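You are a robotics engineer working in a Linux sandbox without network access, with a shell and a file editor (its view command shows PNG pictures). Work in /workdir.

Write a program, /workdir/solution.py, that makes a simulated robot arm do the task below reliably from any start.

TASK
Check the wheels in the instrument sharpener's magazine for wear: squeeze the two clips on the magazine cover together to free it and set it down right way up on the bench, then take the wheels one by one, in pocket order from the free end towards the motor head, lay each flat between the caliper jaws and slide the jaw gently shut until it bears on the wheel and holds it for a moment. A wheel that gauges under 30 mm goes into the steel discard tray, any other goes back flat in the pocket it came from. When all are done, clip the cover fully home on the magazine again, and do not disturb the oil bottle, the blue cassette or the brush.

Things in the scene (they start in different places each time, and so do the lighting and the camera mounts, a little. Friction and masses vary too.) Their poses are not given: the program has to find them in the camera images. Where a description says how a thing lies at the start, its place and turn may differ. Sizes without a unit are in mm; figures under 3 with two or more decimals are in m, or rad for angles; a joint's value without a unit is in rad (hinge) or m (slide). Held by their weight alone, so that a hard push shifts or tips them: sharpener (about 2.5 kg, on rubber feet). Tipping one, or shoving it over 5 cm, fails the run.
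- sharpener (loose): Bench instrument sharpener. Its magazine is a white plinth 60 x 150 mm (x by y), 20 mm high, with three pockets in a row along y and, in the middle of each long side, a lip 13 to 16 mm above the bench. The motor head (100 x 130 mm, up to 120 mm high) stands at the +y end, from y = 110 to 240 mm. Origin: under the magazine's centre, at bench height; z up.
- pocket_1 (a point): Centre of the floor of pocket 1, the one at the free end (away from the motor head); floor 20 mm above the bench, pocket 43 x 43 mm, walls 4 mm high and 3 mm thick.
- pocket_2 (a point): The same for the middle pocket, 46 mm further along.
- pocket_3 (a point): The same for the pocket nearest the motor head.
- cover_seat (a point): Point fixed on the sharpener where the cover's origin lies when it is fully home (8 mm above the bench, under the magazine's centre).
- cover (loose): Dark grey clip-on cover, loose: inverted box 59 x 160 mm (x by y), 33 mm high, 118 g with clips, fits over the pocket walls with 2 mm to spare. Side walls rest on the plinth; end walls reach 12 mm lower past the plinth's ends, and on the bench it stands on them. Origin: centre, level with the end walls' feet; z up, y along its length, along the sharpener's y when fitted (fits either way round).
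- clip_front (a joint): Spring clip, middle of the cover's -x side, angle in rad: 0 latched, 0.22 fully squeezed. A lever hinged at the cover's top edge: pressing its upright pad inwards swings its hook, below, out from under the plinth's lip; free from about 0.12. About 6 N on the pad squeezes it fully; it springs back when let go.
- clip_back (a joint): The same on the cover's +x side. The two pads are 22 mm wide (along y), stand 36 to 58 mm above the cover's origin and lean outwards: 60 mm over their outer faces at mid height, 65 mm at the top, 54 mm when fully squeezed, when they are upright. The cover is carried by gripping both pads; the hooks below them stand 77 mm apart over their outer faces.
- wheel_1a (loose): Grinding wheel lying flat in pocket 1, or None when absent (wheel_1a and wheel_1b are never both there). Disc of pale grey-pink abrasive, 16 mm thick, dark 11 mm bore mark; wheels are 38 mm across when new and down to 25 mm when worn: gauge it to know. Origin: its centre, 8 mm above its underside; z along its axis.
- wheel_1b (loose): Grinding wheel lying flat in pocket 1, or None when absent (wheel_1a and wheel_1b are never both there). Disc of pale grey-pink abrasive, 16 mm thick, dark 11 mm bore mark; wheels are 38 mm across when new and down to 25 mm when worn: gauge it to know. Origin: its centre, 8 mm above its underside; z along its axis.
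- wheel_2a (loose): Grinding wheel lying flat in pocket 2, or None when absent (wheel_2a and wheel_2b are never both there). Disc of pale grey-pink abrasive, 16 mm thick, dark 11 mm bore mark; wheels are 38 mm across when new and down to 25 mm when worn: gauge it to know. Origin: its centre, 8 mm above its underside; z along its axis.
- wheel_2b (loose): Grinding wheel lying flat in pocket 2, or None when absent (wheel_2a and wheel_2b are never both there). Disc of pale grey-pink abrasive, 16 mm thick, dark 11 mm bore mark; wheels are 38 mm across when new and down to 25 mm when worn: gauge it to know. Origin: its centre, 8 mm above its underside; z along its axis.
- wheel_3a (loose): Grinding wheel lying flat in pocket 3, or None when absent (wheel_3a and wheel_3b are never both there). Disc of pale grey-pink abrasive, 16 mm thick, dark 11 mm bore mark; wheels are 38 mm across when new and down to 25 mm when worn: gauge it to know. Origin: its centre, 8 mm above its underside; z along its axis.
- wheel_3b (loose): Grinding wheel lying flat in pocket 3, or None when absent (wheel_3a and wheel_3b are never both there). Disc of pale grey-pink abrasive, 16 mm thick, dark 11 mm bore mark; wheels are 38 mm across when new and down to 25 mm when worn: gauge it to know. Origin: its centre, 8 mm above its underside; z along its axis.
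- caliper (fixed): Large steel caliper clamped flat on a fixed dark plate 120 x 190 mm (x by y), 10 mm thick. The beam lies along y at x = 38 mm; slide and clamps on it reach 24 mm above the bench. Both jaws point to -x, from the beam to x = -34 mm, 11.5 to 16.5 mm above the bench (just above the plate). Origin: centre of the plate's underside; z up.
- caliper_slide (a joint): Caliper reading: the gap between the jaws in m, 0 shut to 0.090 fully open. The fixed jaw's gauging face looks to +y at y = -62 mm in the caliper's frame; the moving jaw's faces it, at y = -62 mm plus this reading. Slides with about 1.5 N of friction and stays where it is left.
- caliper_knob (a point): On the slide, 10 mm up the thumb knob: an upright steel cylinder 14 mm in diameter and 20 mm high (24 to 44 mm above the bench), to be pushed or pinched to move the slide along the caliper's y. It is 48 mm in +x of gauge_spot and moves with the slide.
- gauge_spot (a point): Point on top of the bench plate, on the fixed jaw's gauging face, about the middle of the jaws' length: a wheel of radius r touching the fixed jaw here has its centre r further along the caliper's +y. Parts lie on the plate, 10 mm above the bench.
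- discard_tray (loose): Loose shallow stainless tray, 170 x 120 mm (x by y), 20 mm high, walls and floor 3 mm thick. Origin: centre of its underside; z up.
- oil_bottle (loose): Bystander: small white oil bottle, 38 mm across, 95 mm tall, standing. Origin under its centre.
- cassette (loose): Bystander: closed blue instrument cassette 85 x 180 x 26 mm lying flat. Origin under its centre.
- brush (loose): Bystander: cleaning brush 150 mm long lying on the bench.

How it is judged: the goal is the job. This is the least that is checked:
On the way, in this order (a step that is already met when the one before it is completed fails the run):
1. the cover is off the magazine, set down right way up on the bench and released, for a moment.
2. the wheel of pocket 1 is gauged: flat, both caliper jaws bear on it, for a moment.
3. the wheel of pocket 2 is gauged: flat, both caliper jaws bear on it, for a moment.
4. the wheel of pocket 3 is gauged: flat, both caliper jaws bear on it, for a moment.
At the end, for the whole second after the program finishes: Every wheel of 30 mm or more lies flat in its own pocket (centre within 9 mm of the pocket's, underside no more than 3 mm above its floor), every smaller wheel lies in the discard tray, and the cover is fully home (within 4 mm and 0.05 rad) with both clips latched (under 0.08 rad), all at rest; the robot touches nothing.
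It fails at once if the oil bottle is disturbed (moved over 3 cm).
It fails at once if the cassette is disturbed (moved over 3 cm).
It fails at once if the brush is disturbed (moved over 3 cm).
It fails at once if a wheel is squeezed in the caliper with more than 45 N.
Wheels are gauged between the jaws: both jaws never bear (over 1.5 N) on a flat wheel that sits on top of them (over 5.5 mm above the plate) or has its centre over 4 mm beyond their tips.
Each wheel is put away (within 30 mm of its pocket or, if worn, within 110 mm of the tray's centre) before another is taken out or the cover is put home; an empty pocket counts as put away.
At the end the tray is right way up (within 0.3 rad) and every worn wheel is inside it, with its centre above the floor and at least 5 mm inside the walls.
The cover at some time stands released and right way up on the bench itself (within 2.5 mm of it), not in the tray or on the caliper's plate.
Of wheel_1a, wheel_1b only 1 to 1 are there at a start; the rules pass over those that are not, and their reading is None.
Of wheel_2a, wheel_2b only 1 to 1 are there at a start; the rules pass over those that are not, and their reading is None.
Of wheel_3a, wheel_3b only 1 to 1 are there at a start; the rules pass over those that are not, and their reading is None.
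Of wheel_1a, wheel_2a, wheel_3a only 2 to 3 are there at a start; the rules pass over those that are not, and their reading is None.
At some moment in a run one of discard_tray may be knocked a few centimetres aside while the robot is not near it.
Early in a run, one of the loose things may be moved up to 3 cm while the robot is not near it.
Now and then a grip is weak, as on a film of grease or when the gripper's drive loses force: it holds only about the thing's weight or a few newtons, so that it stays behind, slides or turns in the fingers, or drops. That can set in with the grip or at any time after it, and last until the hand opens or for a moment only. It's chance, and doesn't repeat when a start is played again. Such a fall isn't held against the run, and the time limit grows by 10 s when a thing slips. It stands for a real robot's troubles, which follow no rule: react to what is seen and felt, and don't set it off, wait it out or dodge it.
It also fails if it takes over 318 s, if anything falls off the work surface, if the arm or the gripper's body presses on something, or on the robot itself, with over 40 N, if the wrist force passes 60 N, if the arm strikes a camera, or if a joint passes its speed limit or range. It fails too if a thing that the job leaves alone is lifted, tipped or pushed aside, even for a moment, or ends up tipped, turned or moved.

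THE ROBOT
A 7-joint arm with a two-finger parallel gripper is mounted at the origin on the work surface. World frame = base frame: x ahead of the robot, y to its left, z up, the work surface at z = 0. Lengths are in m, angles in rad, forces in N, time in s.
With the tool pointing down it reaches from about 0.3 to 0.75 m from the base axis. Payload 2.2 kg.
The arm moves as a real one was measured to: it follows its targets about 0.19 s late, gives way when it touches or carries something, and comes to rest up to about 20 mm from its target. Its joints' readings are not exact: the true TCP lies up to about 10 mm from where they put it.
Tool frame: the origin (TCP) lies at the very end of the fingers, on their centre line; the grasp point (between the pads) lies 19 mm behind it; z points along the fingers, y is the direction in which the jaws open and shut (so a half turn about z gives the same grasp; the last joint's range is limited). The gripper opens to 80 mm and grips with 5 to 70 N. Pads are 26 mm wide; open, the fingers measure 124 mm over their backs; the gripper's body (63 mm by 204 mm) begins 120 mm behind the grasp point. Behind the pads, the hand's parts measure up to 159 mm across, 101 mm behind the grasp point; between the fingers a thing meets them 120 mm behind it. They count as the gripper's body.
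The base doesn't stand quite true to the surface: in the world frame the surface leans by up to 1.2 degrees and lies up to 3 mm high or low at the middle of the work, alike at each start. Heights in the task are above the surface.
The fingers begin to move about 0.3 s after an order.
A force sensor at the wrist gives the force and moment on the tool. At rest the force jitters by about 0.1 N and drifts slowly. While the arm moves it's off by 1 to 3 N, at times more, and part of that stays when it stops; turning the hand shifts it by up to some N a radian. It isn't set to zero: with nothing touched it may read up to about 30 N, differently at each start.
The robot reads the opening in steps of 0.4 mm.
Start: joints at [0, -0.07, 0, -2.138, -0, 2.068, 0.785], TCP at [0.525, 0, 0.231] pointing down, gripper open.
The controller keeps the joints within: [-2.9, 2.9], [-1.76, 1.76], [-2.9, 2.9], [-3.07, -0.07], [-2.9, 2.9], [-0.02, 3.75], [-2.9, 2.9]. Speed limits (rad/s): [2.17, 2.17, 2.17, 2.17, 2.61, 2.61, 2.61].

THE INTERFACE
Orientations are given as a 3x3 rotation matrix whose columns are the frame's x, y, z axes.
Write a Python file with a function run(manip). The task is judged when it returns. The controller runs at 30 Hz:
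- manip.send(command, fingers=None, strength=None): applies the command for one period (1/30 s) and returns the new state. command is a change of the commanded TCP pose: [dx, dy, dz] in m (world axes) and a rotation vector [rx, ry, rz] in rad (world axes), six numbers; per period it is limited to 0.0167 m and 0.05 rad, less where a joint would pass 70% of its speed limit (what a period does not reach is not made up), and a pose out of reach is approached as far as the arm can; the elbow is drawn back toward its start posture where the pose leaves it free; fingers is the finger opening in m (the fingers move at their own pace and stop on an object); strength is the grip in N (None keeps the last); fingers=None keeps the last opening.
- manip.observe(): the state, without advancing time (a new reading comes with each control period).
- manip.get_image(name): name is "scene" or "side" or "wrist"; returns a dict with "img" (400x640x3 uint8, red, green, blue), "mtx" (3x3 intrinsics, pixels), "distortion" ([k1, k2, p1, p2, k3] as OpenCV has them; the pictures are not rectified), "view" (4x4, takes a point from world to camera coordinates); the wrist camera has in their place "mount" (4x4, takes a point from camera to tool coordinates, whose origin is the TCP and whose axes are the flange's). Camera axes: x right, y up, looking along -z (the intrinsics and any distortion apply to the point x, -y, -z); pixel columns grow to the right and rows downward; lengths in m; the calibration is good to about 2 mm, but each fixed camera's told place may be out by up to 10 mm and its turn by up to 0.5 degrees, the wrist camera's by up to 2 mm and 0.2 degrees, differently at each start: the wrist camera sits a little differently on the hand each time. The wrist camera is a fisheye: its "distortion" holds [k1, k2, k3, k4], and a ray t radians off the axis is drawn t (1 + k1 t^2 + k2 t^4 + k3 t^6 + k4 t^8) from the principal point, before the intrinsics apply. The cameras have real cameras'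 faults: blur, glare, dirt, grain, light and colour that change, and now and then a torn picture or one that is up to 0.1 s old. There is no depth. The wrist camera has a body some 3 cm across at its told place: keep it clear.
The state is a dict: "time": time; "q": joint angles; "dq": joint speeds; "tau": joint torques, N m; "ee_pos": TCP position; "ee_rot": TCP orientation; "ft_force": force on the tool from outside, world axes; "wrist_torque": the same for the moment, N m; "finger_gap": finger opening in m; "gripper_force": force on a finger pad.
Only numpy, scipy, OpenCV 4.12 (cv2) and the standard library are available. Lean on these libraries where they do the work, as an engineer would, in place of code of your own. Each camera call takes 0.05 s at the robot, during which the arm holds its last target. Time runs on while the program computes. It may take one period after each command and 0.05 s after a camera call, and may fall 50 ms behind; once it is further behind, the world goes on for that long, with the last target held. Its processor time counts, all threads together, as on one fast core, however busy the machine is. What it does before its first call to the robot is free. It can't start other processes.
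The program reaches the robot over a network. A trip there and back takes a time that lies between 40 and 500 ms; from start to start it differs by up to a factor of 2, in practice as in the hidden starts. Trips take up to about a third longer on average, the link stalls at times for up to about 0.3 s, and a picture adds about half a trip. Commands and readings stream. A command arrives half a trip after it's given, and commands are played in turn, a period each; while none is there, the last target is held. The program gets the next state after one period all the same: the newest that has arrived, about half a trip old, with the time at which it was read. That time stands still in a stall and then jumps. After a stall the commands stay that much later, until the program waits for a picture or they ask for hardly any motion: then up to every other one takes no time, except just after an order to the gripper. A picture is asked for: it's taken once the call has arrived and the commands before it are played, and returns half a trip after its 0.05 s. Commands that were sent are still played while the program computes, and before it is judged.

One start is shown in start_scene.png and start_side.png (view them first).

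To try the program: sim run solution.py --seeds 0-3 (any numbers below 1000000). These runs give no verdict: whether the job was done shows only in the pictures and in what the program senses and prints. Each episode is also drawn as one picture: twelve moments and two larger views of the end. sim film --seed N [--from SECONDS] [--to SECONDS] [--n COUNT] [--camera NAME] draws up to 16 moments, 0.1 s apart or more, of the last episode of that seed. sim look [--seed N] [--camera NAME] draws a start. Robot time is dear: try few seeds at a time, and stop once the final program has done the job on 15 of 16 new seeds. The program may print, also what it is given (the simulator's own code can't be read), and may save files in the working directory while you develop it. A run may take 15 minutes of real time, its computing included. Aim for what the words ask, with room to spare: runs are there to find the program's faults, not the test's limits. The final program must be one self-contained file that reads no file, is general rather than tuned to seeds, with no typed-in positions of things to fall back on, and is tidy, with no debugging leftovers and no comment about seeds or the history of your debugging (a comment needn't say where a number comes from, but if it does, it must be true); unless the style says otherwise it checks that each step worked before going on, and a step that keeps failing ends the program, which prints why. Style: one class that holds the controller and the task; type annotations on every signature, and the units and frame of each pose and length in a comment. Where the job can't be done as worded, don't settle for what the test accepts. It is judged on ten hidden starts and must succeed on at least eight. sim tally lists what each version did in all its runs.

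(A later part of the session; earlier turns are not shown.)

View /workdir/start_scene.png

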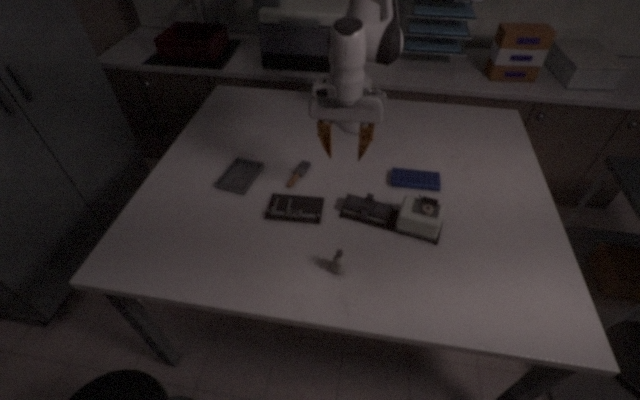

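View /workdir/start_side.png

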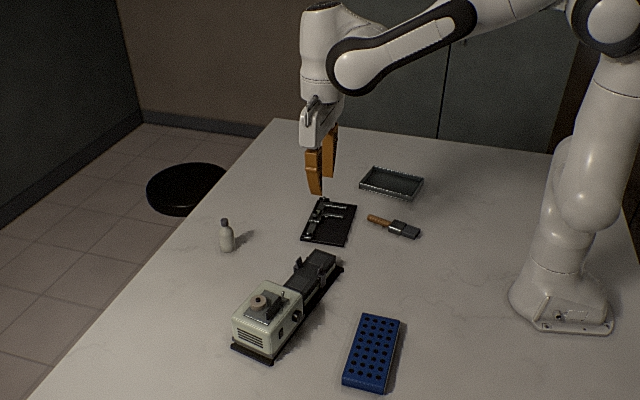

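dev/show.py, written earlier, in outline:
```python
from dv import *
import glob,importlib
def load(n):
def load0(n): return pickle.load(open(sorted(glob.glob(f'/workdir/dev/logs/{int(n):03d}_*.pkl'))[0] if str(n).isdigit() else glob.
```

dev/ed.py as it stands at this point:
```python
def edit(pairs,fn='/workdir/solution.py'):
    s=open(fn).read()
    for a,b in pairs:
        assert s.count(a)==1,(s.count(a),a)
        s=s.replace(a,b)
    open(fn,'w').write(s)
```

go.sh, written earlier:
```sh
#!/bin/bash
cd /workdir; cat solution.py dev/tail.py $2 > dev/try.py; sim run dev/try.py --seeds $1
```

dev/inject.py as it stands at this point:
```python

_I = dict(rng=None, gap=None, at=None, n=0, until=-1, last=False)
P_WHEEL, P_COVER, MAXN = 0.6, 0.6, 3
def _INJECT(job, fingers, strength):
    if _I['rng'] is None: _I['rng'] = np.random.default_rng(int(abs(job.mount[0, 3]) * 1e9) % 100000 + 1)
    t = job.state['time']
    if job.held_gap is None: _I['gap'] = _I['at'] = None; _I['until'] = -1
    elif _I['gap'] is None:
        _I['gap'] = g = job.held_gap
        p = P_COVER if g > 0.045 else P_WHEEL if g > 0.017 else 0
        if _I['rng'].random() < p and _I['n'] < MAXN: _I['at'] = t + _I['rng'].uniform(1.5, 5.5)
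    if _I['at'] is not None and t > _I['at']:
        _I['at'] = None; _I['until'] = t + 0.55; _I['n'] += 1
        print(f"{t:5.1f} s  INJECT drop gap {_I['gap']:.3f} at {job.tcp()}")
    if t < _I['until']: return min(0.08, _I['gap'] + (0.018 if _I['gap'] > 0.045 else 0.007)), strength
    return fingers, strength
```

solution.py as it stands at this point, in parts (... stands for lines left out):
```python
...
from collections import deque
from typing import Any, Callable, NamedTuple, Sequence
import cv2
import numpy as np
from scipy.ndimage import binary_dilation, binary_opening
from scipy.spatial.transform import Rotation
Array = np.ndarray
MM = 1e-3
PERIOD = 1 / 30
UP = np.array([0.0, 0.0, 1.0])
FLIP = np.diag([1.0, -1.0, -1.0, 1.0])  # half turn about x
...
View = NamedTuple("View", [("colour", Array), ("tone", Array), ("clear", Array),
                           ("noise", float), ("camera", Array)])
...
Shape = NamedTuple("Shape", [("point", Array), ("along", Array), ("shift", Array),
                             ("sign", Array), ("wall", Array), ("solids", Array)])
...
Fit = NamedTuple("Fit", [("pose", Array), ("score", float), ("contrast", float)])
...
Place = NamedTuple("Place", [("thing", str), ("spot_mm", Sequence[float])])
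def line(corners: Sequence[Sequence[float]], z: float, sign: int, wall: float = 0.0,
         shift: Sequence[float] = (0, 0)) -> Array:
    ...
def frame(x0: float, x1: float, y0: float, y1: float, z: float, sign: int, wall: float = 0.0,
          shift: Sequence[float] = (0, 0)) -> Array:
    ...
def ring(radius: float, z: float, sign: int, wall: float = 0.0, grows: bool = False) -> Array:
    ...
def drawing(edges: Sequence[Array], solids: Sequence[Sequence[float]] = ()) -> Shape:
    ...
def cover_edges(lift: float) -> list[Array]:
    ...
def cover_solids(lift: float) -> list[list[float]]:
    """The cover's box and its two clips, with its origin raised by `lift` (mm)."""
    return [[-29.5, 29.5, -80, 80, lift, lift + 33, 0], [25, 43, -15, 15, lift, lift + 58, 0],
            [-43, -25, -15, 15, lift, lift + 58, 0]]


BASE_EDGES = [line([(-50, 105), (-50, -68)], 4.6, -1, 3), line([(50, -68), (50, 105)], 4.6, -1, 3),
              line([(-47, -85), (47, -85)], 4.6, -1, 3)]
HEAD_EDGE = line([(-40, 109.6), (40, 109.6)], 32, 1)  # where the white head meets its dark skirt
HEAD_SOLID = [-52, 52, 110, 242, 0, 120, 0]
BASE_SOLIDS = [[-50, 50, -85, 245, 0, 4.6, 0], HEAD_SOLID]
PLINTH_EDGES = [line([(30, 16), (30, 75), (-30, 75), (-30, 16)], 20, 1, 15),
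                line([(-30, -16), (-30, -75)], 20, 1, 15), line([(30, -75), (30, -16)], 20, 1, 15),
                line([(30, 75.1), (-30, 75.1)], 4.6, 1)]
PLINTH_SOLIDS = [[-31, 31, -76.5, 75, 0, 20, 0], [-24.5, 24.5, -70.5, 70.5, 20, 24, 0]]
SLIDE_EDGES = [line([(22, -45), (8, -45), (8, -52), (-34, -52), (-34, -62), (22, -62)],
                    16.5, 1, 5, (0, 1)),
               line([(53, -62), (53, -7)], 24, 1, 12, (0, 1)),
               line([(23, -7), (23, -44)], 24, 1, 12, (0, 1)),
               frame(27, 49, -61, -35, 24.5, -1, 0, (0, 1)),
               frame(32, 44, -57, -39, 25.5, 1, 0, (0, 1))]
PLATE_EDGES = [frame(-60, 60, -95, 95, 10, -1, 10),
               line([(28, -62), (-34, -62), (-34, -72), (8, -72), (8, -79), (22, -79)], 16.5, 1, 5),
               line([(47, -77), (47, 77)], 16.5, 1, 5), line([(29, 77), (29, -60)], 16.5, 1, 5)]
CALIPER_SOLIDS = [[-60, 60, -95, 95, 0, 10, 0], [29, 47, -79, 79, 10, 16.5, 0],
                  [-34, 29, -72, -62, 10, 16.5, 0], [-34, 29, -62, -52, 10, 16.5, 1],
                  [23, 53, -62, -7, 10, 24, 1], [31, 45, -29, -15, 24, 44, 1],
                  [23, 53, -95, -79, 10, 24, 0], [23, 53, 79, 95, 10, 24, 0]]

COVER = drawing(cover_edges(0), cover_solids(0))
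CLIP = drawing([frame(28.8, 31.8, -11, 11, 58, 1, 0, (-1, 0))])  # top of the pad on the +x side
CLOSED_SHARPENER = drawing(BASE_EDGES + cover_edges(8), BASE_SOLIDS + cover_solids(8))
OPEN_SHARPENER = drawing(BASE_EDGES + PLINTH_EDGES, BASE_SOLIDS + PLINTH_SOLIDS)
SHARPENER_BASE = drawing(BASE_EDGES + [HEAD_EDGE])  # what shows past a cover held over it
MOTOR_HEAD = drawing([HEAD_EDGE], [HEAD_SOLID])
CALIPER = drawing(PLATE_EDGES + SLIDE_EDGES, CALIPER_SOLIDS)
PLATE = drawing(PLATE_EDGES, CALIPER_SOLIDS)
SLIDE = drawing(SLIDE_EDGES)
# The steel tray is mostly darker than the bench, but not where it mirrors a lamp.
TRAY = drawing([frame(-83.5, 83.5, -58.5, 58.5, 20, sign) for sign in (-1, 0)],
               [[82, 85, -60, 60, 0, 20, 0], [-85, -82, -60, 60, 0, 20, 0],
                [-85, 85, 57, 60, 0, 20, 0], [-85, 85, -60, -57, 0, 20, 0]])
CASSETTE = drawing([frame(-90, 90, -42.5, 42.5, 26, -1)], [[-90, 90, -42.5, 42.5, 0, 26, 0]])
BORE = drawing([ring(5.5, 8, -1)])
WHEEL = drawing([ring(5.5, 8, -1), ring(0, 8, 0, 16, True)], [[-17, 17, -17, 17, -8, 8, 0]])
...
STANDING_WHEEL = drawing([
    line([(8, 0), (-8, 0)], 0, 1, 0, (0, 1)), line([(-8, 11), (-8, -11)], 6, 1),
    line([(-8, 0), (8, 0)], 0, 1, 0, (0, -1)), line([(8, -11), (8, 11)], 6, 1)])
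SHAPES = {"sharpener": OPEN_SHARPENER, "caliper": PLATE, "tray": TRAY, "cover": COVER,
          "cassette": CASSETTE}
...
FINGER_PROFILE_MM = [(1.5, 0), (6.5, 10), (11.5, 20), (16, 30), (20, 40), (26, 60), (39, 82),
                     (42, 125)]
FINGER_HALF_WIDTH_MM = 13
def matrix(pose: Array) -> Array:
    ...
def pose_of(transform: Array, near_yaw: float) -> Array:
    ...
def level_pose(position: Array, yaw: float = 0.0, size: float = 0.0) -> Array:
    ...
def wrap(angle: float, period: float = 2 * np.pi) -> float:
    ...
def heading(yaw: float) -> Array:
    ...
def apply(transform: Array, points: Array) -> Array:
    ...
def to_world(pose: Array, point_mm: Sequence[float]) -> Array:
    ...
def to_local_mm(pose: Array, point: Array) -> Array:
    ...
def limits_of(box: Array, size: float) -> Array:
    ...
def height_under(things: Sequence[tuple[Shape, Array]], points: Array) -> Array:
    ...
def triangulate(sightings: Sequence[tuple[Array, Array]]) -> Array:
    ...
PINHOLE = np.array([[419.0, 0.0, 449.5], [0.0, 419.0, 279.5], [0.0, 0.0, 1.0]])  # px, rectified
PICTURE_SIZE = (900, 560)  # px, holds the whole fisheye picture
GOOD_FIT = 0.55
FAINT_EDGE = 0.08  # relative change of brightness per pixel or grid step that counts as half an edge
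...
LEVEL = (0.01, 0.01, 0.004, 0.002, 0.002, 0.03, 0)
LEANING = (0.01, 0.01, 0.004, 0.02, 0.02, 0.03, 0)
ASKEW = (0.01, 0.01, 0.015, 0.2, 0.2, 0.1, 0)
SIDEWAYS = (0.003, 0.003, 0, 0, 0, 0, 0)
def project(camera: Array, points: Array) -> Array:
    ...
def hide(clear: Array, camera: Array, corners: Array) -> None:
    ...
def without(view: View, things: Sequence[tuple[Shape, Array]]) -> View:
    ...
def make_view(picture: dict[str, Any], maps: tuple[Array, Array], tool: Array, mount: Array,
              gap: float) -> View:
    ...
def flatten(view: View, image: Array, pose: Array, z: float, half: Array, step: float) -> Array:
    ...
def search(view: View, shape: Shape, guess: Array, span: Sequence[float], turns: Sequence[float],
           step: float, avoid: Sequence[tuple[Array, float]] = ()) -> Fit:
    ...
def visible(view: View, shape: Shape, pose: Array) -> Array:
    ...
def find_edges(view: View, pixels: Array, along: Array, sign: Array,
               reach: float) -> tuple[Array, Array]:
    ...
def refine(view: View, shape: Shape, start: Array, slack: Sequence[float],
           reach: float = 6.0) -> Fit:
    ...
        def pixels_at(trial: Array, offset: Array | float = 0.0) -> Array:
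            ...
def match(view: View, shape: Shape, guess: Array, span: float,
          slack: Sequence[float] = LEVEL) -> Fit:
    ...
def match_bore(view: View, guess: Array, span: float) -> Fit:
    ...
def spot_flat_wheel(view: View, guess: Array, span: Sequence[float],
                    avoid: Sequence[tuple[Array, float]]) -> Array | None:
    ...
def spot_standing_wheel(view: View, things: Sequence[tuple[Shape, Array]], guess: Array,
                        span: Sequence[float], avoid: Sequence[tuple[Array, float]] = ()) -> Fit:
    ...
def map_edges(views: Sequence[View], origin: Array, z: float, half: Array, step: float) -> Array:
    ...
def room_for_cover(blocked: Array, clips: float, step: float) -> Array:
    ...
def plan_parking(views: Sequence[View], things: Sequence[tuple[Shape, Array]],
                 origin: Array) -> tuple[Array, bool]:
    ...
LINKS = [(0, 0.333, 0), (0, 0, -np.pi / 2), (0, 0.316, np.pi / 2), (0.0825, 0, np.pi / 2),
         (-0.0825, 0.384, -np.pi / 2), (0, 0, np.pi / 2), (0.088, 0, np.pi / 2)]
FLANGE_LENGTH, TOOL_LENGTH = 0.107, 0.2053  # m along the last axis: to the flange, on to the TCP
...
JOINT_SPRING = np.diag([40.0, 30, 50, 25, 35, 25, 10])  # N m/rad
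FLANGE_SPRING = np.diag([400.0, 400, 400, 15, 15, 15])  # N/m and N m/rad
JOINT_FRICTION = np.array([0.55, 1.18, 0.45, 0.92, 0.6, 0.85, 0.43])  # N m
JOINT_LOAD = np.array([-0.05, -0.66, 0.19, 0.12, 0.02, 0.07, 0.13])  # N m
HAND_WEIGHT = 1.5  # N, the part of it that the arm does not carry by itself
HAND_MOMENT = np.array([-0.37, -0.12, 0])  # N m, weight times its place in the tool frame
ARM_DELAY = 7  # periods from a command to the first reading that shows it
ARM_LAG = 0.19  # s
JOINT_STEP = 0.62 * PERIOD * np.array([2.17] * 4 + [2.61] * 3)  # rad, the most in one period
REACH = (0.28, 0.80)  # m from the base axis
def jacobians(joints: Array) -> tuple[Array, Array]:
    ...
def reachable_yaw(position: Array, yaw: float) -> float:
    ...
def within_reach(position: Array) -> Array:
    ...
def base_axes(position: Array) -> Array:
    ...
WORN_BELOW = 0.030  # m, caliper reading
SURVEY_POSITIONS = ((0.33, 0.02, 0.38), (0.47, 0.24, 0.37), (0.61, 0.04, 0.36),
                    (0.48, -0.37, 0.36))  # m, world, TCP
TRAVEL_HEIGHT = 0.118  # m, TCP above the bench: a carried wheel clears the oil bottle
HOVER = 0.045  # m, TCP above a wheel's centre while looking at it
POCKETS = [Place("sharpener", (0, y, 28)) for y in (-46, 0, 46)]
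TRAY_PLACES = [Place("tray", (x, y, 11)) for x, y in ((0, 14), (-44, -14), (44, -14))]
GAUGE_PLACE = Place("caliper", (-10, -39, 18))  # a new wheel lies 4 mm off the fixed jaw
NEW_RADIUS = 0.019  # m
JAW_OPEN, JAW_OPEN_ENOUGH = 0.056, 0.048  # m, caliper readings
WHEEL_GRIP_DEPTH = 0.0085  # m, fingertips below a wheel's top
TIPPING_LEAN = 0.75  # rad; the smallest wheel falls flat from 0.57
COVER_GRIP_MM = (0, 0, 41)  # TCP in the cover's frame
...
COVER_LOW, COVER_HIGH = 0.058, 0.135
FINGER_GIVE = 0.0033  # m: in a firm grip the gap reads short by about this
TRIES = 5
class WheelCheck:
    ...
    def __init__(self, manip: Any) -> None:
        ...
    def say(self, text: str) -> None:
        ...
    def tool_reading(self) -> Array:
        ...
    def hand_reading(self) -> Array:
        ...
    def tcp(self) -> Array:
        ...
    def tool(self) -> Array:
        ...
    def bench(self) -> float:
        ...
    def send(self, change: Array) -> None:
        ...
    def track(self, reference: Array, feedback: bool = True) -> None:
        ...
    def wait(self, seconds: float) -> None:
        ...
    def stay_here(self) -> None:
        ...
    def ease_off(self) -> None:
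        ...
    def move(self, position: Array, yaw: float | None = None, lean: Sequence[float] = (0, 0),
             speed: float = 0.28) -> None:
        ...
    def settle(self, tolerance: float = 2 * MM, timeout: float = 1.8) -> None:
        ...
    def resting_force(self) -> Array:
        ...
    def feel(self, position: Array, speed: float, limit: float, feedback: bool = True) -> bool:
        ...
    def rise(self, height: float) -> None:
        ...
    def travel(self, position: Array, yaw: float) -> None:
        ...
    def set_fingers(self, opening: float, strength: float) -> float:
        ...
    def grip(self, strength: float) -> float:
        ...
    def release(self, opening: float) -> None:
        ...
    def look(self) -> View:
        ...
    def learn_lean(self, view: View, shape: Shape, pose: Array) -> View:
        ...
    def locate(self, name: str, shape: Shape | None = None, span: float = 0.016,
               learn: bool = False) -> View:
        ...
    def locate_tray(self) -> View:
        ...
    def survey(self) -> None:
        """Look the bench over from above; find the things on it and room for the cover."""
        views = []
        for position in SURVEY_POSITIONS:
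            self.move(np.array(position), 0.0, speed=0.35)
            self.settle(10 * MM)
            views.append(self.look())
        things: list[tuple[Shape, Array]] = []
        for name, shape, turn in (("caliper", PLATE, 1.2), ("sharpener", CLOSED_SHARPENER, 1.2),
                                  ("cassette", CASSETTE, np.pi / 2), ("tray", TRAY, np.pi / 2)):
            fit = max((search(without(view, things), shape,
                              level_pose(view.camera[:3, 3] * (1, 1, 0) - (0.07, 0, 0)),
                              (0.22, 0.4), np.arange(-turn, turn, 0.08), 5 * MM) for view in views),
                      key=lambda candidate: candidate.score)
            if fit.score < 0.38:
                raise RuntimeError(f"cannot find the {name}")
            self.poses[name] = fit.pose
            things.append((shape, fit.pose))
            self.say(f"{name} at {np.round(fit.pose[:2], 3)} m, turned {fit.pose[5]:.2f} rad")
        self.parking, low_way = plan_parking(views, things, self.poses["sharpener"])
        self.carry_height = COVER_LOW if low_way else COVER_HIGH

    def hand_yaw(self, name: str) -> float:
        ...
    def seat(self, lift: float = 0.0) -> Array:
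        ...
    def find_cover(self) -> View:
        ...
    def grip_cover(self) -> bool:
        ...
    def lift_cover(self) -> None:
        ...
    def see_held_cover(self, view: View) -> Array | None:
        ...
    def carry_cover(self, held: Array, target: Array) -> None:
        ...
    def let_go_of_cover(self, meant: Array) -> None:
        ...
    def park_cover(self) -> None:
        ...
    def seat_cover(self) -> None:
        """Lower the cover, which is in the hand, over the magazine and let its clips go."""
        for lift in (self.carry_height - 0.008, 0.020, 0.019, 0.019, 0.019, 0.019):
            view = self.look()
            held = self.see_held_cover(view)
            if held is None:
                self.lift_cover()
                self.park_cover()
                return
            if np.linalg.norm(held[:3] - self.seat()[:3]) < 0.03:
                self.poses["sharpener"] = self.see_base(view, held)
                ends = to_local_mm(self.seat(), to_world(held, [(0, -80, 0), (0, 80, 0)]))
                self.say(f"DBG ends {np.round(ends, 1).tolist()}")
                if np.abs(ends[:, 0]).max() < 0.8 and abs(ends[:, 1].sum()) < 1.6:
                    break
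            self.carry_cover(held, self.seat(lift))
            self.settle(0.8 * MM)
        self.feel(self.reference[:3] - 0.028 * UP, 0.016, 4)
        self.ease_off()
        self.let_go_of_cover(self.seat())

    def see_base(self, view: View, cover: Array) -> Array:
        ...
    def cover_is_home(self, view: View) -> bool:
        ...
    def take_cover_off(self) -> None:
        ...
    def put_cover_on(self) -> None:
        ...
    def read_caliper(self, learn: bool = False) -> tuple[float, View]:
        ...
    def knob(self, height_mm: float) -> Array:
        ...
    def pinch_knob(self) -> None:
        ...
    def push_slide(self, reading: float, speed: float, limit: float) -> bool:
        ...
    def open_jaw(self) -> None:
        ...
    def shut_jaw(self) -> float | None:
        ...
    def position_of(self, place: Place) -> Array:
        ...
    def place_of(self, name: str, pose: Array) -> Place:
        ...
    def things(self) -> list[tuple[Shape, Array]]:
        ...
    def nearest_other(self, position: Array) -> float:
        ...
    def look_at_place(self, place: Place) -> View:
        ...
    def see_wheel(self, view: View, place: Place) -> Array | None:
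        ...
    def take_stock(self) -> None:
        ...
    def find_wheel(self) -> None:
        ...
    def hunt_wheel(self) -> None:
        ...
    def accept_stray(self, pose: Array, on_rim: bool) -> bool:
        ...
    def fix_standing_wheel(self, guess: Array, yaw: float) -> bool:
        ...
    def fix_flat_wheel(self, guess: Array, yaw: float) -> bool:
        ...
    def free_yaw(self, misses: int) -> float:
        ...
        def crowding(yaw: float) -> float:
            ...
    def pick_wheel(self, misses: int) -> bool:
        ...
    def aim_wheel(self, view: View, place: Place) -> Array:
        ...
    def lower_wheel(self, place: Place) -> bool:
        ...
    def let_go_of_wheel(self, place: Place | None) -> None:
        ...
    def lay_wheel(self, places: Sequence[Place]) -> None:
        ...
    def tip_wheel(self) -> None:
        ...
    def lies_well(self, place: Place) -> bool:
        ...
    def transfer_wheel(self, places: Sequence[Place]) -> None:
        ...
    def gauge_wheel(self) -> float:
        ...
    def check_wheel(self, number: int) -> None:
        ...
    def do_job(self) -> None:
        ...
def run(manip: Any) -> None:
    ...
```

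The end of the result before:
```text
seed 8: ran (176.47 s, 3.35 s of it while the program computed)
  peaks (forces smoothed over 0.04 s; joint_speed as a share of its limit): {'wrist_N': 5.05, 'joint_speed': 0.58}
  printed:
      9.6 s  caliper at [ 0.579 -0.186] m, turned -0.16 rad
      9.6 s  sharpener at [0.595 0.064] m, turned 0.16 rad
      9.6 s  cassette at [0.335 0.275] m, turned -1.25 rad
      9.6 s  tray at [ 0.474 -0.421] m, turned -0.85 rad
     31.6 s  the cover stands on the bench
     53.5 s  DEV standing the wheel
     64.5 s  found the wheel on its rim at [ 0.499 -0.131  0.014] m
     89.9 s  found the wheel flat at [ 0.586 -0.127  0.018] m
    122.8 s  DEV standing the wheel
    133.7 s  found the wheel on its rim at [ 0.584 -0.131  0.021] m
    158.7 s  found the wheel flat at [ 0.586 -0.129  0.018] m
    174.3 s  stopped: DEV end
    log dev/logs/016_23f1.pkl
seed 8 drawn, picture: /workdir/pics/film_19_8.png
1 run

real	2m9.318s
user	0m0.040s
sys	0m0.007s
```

```bash
cd /workdir/dev; (sed 's/P_WHEEL, P_COVER, MAXN = .*/P_WHEEL, P_COVER, MAXN = 0.0, 0.7, 3/; s/uniform(1.5, 5.5)/uniform(0.8, 6.0)/' inject.py; echo 'WheelCheck.check_wheel = lambda self, n: None; WheelCheck.open_jaw = lambda self: None') > inject2.py; cd ..; time dev/go.sh 9-11 dev/inject2.py
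```

```text
seed 9: ran (82.41 s, 2.37 s of it while the program computed)
  peaks (forces smoothed over 0.04 s; joint_speed as a share of its limit): {'wrist_N': 3.98, 'joint_speed': 0.59}
  printed:
      9.8 s  caliper at [ 0.51  -0.065] m, turned -0.08 rad
      9.8 s  sharpener at [0.67  0.139] m, turned 0.16 rad
      9.8 s  cassette at [0.415 0.275] m, turned -1.25 rad
      9.8 s  tray at [ 0.479 -0.486] m, turned 0.75 rad
     27.8 s  INJECT drop gap 0.051 at [ 0.687 -0.1    0.065]
     31.8 s  the cover stands on the bench
     43.4 s  INJECT drop gap 0.051 at [ 0.69  -0.097  0.1  ]
     47.0 s  the cover slipped out of the fingers
     58.7 s  INJECT drop gap 0.051 at [ 0.694 -0.093  0.095]
     59.6 s  the cover has shifted in the fingers
     60.5 s  the cover slipped out of the fingers
     75.2 s  DBG ends [[-1.0, -80.2, 19.2], [-1.0, 79.8, 19.1]]
     75.8 s  DBG ends [[-0.6, -80.4, 19.4], [-0.4, 79.6, 19.2]]
     80.4 s  the cover is [ 1.  -0.9 -1. ] mm from home, its clips are pressed in by [-0.1 -0. ] mm
     80.4 s  done
    log dev/logs/018_1c1b.pkl
seed 10: ran (97.76 s, 2.62 s of it while the program computed)
  peaks (forces smoothed over 0.04 s; joint_speed as a share of its limit): {'wrist_N': 4.9, 'joint_speed': 0.53}
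  printed:
      9.6 s  caliper at [ 0.64  -0.171] m, turned 0.16 rad
      9.6 s  sharpener at [0.61  0.159] m, turned 0.16 rad
      9.6 s  cassette at [0.34  0.295] m, turned -1.01 rad
      9.6 s  tray at [ 0.554 -0.446] m, turned -0.61 rad
     31.6 s  the cover stands on the bench
     43.1 s  INJECT drop gap 0.051 at [0.474 0.12  0.092]
     43.8 s  the cover has shifted in the fingers
     44.7 s  the cover slipped out of the fingers
     51.0 s  INJECT drop gap 0.051 at [0.492 0.124 0.063]
     52.5 s  the cover slipped out of the fingers
     63.5 s  INJECT drop gap 0.051 at [0.608 0.17  0.074]
     66.6 s  the cover has shifted in the fingers
     88.2 s  DBG ends [[-0.8, -77.4, 19.3], [-1.1, 82.6, 19.9]]
     89.2 s  DBG ends [[-0.6, -81.2, 18.8], [-0.4, 78.8, 19.2]]
     89.9 s  DBG ends [[-0.4, -77.8, 18.8], [-0.7, 82.2, 19.2]]
     90.6 s  DBG ends [[-0.3, -81.6, 18.8], [-0.1, 78.4, 19.0]]
     95.6 s  the cover is [-0.9  0.2 -0.1] mm from home, its clips are pressed in by [ 0.3 -0.2] mm
     95.6 s  done
    log dev/logs/019_6f5a.pkl
seed 11: ran (58.53 s, 2.16 s of it while the program computed)
  peaks (forces smoothed over 0.04 s; joint_speed as a share of its limit): {'wrist_N': 4.21, 'joint_speed': 0.57}
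  printed:
      9.8 s  caliper at [ 0.599 -0.206] m, turned 0.16 rad
      9.8 s  sharpener at [0.665 0.124] m, turned -0.16 rad
      9.8 s  cassette at [0.356 0.325] m, turned 1.55 rad
      9.8 s  tray at [ 0.509 -0.486] m, turned 0.35 rad
     31.9 s  the cover stands on the bench
     50.3 s  DBG ends [[1.9, -79.6, 19.0], [2.3, 80.4, 18.2]]
     51.7 s  DBG ends [[0.4, -79.7, 18.5], [0.5, 80.3, 18.2]]
     56.6 s  the cover is [ 0.9 -1.2 -0.1] mm from home, its clips are pressed in by [0.1 0.1] mm
     56.6 s  done
    log dev/logs/017_25a3.pkl
seed 9 drawn, picture: /workdir/pics/film_22_9.png
seed 10 drawn, picture: /workdir/pics/film_22_10.png
seed 11 drawn, picture: /workdir/pics/film_22_11.png
3 run

real	1m14.441s
user	0m0.028s
sys	0m0.013s
```

```bash
cd /workdir/dev; cat > t17.py <<'E'
from show import *
for n in sys.argv[1:]:
  L=load(n);ref=None
  for i,p in enumerate(L['pics']):
    f=[x for x in L['fits'] if x[0]==i]
    b=lambda k:max([x for x in f if x[1]==k],key=lambda x:x[-1],default=None)
    if b('OPEN_SHARPENER'): ref=b('OPEN_SHARPENER')[3]
    if b('SHARPENER_BASE'):
        s=b('SHARPENER_BASE');c=b('COVER')
        print(n,i,p[3][:10],'tcp',S.to_local_mm(ref,p[2]['ee_pos']).round(1),'cover',S.to_local_mm(ref,c[3]).round(1),round(c[4],2),'base',S.to_local_mm(ref,s[3]).round(1),round(s[4],2),sorted({(round(float(S.to_local_mm(ref,x[3])[1]),1),round(float(x[-1]),2)) for x in f if x[1]=='SHARPENER_BASE'}))
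E
python3 t17.py 19 18 17 14 10 7
```

```text
19 33 seat_cover tcp [ 0.8 -1.9 67.7] cover [ 0.4  0.3 27.6] 0.9 base [ 1.4 -2.3 -0. ] 0.96 [(-2.3, 0.8), (-2.3, 0.81), (-0.6, 0.8)]
19 34 seat_cover tcp [ 1.2 -3.8 67. ] cover [ 1.  -1.7 27. ] 0.9 base [ 1.4 -0.5 -0. ] 0.96 [(-2.5, 0.79), (-0.5, 0.8)]
19 35 seat_cover tcp [ 1.2 -2.3 67. ] cover [ 0.9 -0.2 27. ] 0.89 base [ 1.5 -2.5 -0.1] 0.93 [(-2.5, 0.8), (-0.7, 0.8)]
19 36 seat_cover tcp [ 1.4 -4.  66.9] cover [ 1.1 -2.  26.8] 0.9 base [ 1.3 -0.4 -0.1] 0.96 [(-2.4, 0.8), (-0.4, 0.8)]
19 37 find_cover tcp [  2.4 -10.1 113. ] cover [-0.2 -1.5  7.6] 0.97 base [ 0.7 -1.7 -0.2] 0.97 [(-3.4, 0.75), (-1.7, 0.81)]
18 27 seat_cover tcp [ 0.5 -2.2 68.4] cover [ 0.1 -0.5 27.2] 0.87 base [ 1.1 -0.3  0. ] 0.96 [(-1.9, 0.71), (-0.3, 0.73)]
18 28 seat_cover tcp [ 1.  -2.5 68.6] cover [ 0.6 -0.8 27.3] 0.85 base [ 1.1 -0.4 -0. ] 0.96 [(-1.9, 0.7), (-0.4, 0.74)]
18 29 find_cover tcp [  2.6  -9.8 113.5] cover [ 1.4 -1.8  6.9] 0.91 base [ 0.4 -0.9 -0.1] 0.97 [(-0.9, 0.75)]
17 22 seat_cover tcp [ 0.6 -2.2 67.4] cover [ 0.7 -0.6 26.4] 0.93 base [-1.4 -1.  -0.2] 0.93 [(-1.0, 0.81), (0.9, 0.78)]
17 23 seat_cover tcp [-0.9 -2.7 67. ] cover [-1.  -0.9 26. ] 0.9 base [-1.4 -1.3 -0.3] 0.93 [(-1.3, 0.81), (0.8, 0.78)]
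17 24 find_cover tcp [ -0.5 -11.3 112.7] cover [-0.3 -1.3  7.4] 0.98 base [-1.3 -0.1 -0.6] 0.97 [(-2.2, 0.76), (-0.1, 0.79)]
14 47 seat_cover tcp [ 0.7 -2.9 68.1] cover [-0.8  0.1 27.1] 0.9 base [-0.3 -2.6 -0.2] 0.96 [(-2.6, 0.8), (-0.6, 0.77)]
14 48 seat_cover tcp [ 0.7 -5.1 66.8] cover [-0.1 -2.5 25.7] 0.89 base [-0.2 -2.3 -0.2] 0.93 [(-2.3, 0.8), (-0.3, 0.77)]
14 50 find_cover tcp [  0.5 -11.7 112.3] cover [ 0.3 -3.1  7.8] 0.98 base [-0.5 -1.6 -0.4] 0.97 [(-3.6, 0.74), (-1.6, 0.77)]
10 43 seat_cover tcp [ 0.5 -1.5 96.6] cover [ 0.5  0.5 57. ] 0.92 base [-0.5 -0.3 -0. ] 0.96 [(-0.3, 0.8)]
10 44 seat_cover tcp [ 0.  -2.5 67. ] cover [-1.2 -0.5 27.3] 0.88 base [-0.8 -0.2 -0.1] 0.96 [(-0.2, 0.81)]
10 45 find_cover tcp [ -0.2  -9.4 112. ] cover [-0.  -2.   7.3] 0.89 base [-0.4 -0.8 -0. ] 0.97 [(-0.8, 0.82)]
7 49 seat_cover tcp [ 0.3 -3.4 98.3] cover [ 0.  -0.4 58.1] 0.99 base [-0.7 -1.  -0.1] 0.95 [(-1.0, 0.78), (-1.0, 0.79)]
7 50 seat_cover tcp [-0.  -4.3 67.3] cover [-0.4 -1.7 26.6] 0.98 base [-0.9 -2.3 -0.5] 0.96 [(-2.3, 0.81), (-0.3, 0.8)]
7 51 seat_cover tcp [-0.  -5.4 67.1] cover [-0.4 -2.6 26.5] 0.97 base [-1.1 -2.2 -0.8] 0.96 [(-2.2, 0.81), (-0.3, 0.81)]
7 52 seat_cover tcp [-0.5 -5.6 66.6] cover [-1.  -2.7 26. ] 0.97 base [-1.1 -2.2 -1.1] 0.96 [(-2.2, 0.81), (-0.3, 0.8)]
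7 53 find_cover tcp [ -0.7 -11.7 111.3] cover [ 0.2 -3.1  7.1] 0.98 base [-0.7 -1.6 -1.1] 0.97 [(-3.2, 0.74), (-1.6, 0.81), (-1.6, 0.82)]
```

```bash
cd /workdir/dev; cat > t18.py <<'E'
from show import *
ims=[]
for n,i in ((19,33),(19,37),(18,27),(17,22)):
    L=load(n);v,f=view(L,i);ref=[x for x in L['fits'] if x[1]=='OPEN_SHARPENER'][-1][3]
    u=S.project(v.camera,S.to_world(ref,(0,109.6,32)));x,y=(u*6).astype(int)
    a=overlay(S,v,[(S.MOTOR_HEAD._replace(solids=np.zeros((0,7))),ref)],crop=False,k=6)[y-250:y+200,x-900:x+50];ims.append(a)
    ys=np.arange(104,116,0.5);px=S.project(v.camera,S.to_world(ref,[(-20,y,32) for y in ys])).astype(np.float32);print(cv2.remap(v.tone,px[None],None,1)[0].round())
cv2.imwrite('m1.png',tile(ims,2))
E
python3 t18.py
```

View /workdir/dev/m1.png

```text
[35. 32. 30. 28. 26. 24. 23. 21. 20. 20. 20. 20. 20. 20. 23. 32. 38. 38. 46. 59. 66. 66. 67. 69.]
[29. 26. 25. 24. 23. 21. 20. 20. 20. 20. 20. 20. 24. 32. 39. 48. 60. 69. 72. 73. 74. 75. 76. 77.]
[56. 57. 57. 58. 58. 57. 56. 55. 54. 54. 54. 54. 55. 55. 55. 59. 66. 71. 77. 82. 83. 81. 81. 80.]
[ 38.  38.  38.  38.  37.  35.  35.  34.  31.  30.  31.  32.  33.  32.  35.  53.  68.  68.  73.  89. 102. 105. 104. 104.]
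```

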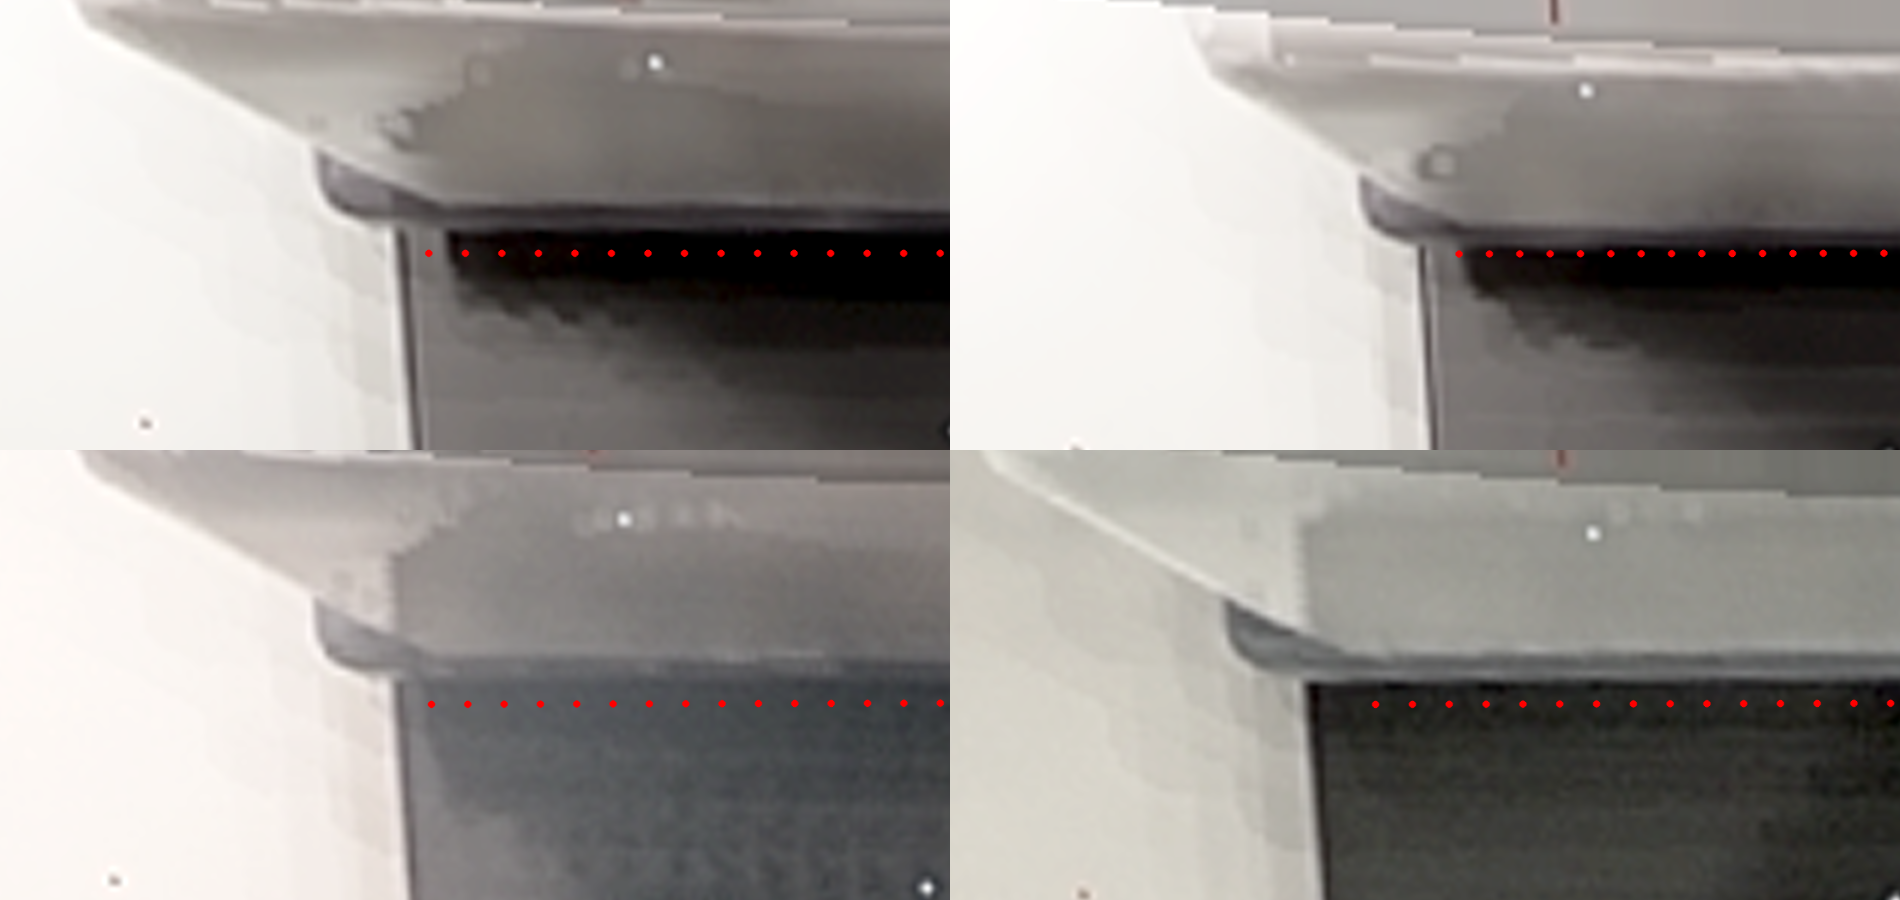

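```bash
cd /workdir/dev; python3 - <<'E'
from ed import edit
edit([
('''HEAD_EDGE = line([(-40, 109.6), (40, 109.6)], 32, 1)  # where the white head meets its dark skirt
''','''SKIRT_EDGES = [line([(-40, y), (40, y)], 32, 1) for y in (107.5, 109.5)]  # round the motor head
'''),
('BASE_EDGES + [HEAD_EDGE]','BASE_EDGES + SKIRT_EDGES'),('drawing([HEAD_EDGE], [HEAD_SOLID])','drawing(SKIRT_EDGES, [HEAD_SOLID])'),
('''                self.say(f"DBG ends {np.round(ends, 1).tolist()}")
''',''),
])
E
cat > t17.py <<'E'
from show import *
for n in sys.argv[1:]:
  L=load(n);ref=None
  for i,p in enumerate(L['pics']):
    f=[x for x in L['fits'] if x[0]==i]
    b=lambda k:max([x for x in f if x[1]==k],key=lambda x:x[-1],default=None)
    if b('CLOSED_SHARPENER'): ref=b('CLOSED_SHARPENER')[3];first=1
    if b('OPEN_SHARPENER'): ref=b('OPEN_SHARPENER')[3]
    if b('SHARPENER_BASE') or (b('COVER') and first):
        first=0
        v,_=view(L,i);c=b('COVER')[3];o=[]
        for dy in (-2,0,2):
            g=S.level_pose(S.to_world(ref,(0,dy,0)),ref[5])
            m=S.match(S.without(v,[(S.COVER,c)]),S.SHARPENER_BASE,g,0.003,(0.003,0.003,0.0003,0,0,0.02,0));o.append((S.to_local_mm(ref,m.pose)[:2].round(1).tolist(),round(float(m.score),2)))
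        print(n,i,p[3][:10],'cover',S.to_local_mm(m.pose,c).round(1),o)
E
python3 t17.py 19 18 17 14 10 7
```

```text
19 12 find_cover cover [-0.1  0.3  7.7] [([0.0, -0.5], 0.88), ([0.0, -0.5], 0.88), ([0.0, -0.5], 0.88)]
19 33 seat_cover cover [-0.9  0.6 27.6] [([1.3, -0.3], 0.93), ([1.3, -0.3], 0.93), ([1.3, -0.3], 0.93)]
19 34 seat_cover cover [-0.5 -1.3 27. ] [([1.5, -0.4], 0.98), ([1.5, -0.4], 0.98), ([1.5, -0.4], 0.98)]
19 35 seat_cover cover [-0.5  0.2 27. ] [([1.4, -0.4], 0.93), ([1.4, -0.4], 0.93), ([1.4, -0.4], 0.93)]
19 36 seat_cover cover [-0.2 -1.7 26.9] [([1.4, -0.3], 0.98), ([1.4, -0.3], 0.98), ([1.4, -0.3], 0.98)]
19 37 find_cover cover [-0.9 -0.1  7.8] [([0.7, -1.4], 0.98), ([0.7, -1.4], 0.98), ([0.7, -1.4], 0.98)]
18 12 find_cover cover [-0.2  0.3  7.5] [([0.7, -0.9], 0.8), ([0.7, -0.9], 0.8), ([0.7, -0.9], 0.8)]
18 27 seat_cover cover [-1.  -0.5 27.2] [([1.0, -0.0], 0.8), ([1.0, -0.0], 0.8), ([1.0, -0.0], 0.8)]
18 28 seat_cover cover [-0.5 -0.8 27.3] [([1.1, -0.1], 0.85), ([1.1, -0.1], 0.84), ([1.1, -0.1], 0.84)]
18 29 find_cover cover [ 1.  -1.2  7. ] [([0.4, -0.6], 0.89), ([0.4, -0.6], 0.89), ([0.4, -0.6], 0.89)]
17 13 find_cover cover [-0.   0.4  8.3] [([0.1, -0.3], 0.98), ([0.1, -0.3], 0.98), ([0.1, -0.3], 0.98)]
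17 22 seat_cover cover [ 2.1 -1.7 26.6] [([-1.4, 1.0], 0.96), ([-1.4, 1.0], 0.96), ([-1.4, 1.0], 0.96)]
17 23 seat_cover cover [ 0.4 -1.8 26.3] [([-1.4, 0.8], 0.96), ([-1.4, 0.8], 0.96), ([-1.4, 0.8], 0.96)]
17 24 find_cover cover [ 0.9 -1.2  7.7] [([-1.3, -0.1], 0.98), ([-1.3, -0.1], 0.98), ([-1.3, -0.1], 0.98)]
14 12 find_cover cover [-0.2  0.4  8.1] [([-0.6, -0.2], 0.98), ([-0.6, -0.2], 0.98), ([-0.6, -0.2], 0.98)]
14 47 seat_cover cover [-0.6  0.6 27.3] [([-0.2, -0.5], 0.98), ([-0.3, -0.5], 0.98), ([-0.2, -0.5], 0.98)]
14 48 seat_cover cover [ 0.  -2.3 25.9] [([-0.1, -0.2], 0.98), ([-0.1, -0.2], 0.98), ([-0.1, -0.2], 0.98)]
14 50 find_cover cover [ 0.8 -1.6  8. ] [([-0.5, -1.5], 0.98), ([-0.5, -1.5], 0.98), ([-0.5, -1.5], 0.98)]
10 10 find_cover cover [-0.2  0.3  7.4] [([-0.3, -0.0], 0.87), ([-0.3, -0.0], 0.87), ([-0.3, -0.0], 0.87)]
10 43 seat_cover cover [ 0.9 -1.4 57. ] [([-0.5, 1.8], 0.91), ([-0.5, 1.8], 0.91), ([-0.5, 1.8], 0.91)]
10 44 seat_cover cover [-0.4 -0.5 27.4] [([-0.8, 0.0], 0.67), ([-0.8, 0.0], 0.67), ([-0.8, 0.0], 0.67)]
10 45 find_cover cover [ 0.4 -1.5  7.2] [([-0.4, -0.5], 0.84), ([-0.4, -0.5], 0.84), ([-0.4, -0.5], 0.84)]
7 10 find_cover cover [-0.4  0.1  7.6] [([0.5, -0.8], 0.79), ([0.5, -0.8], 0.79), ([0.5, -0.8], 0.79)]
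7 49 seat_cover cover [ 0.6  0.5 58.1] [([-0.7, -0.8], 0.95), ([-0.7, -0.8], 0.95), ([-0.7, -0.8], 0.95)]
7 50 seat_cover cover [ 0.4 -1.5 27.1] [([-0.8, -0.2], 0.97), ([-0.8, -0.2], 0.97), ([-0.8, -0.2], 0.97)]
7 51 seat_cover cover [ 0.6 -2.4 27. ] [([-1.1, -0.2], 0.98), ([-1.1, -0.2], 0.98), ([-1.1, -0.2], 0.98)]
7 52 seat_cover cover [ 0.  -2.5 26.4] [([-1.0, -0.3], 0.97), ([-1.0, -0.3], 0.97), ([-1.0, -0.3], 0.98)]
7 53 find_cover cover [ 0.8 -1.7  7.4] [([-0.6, -1.4], 0.77), ([-0.6, -1.4], 0.77), ([-0.6, -1.4], 0.77)]
```

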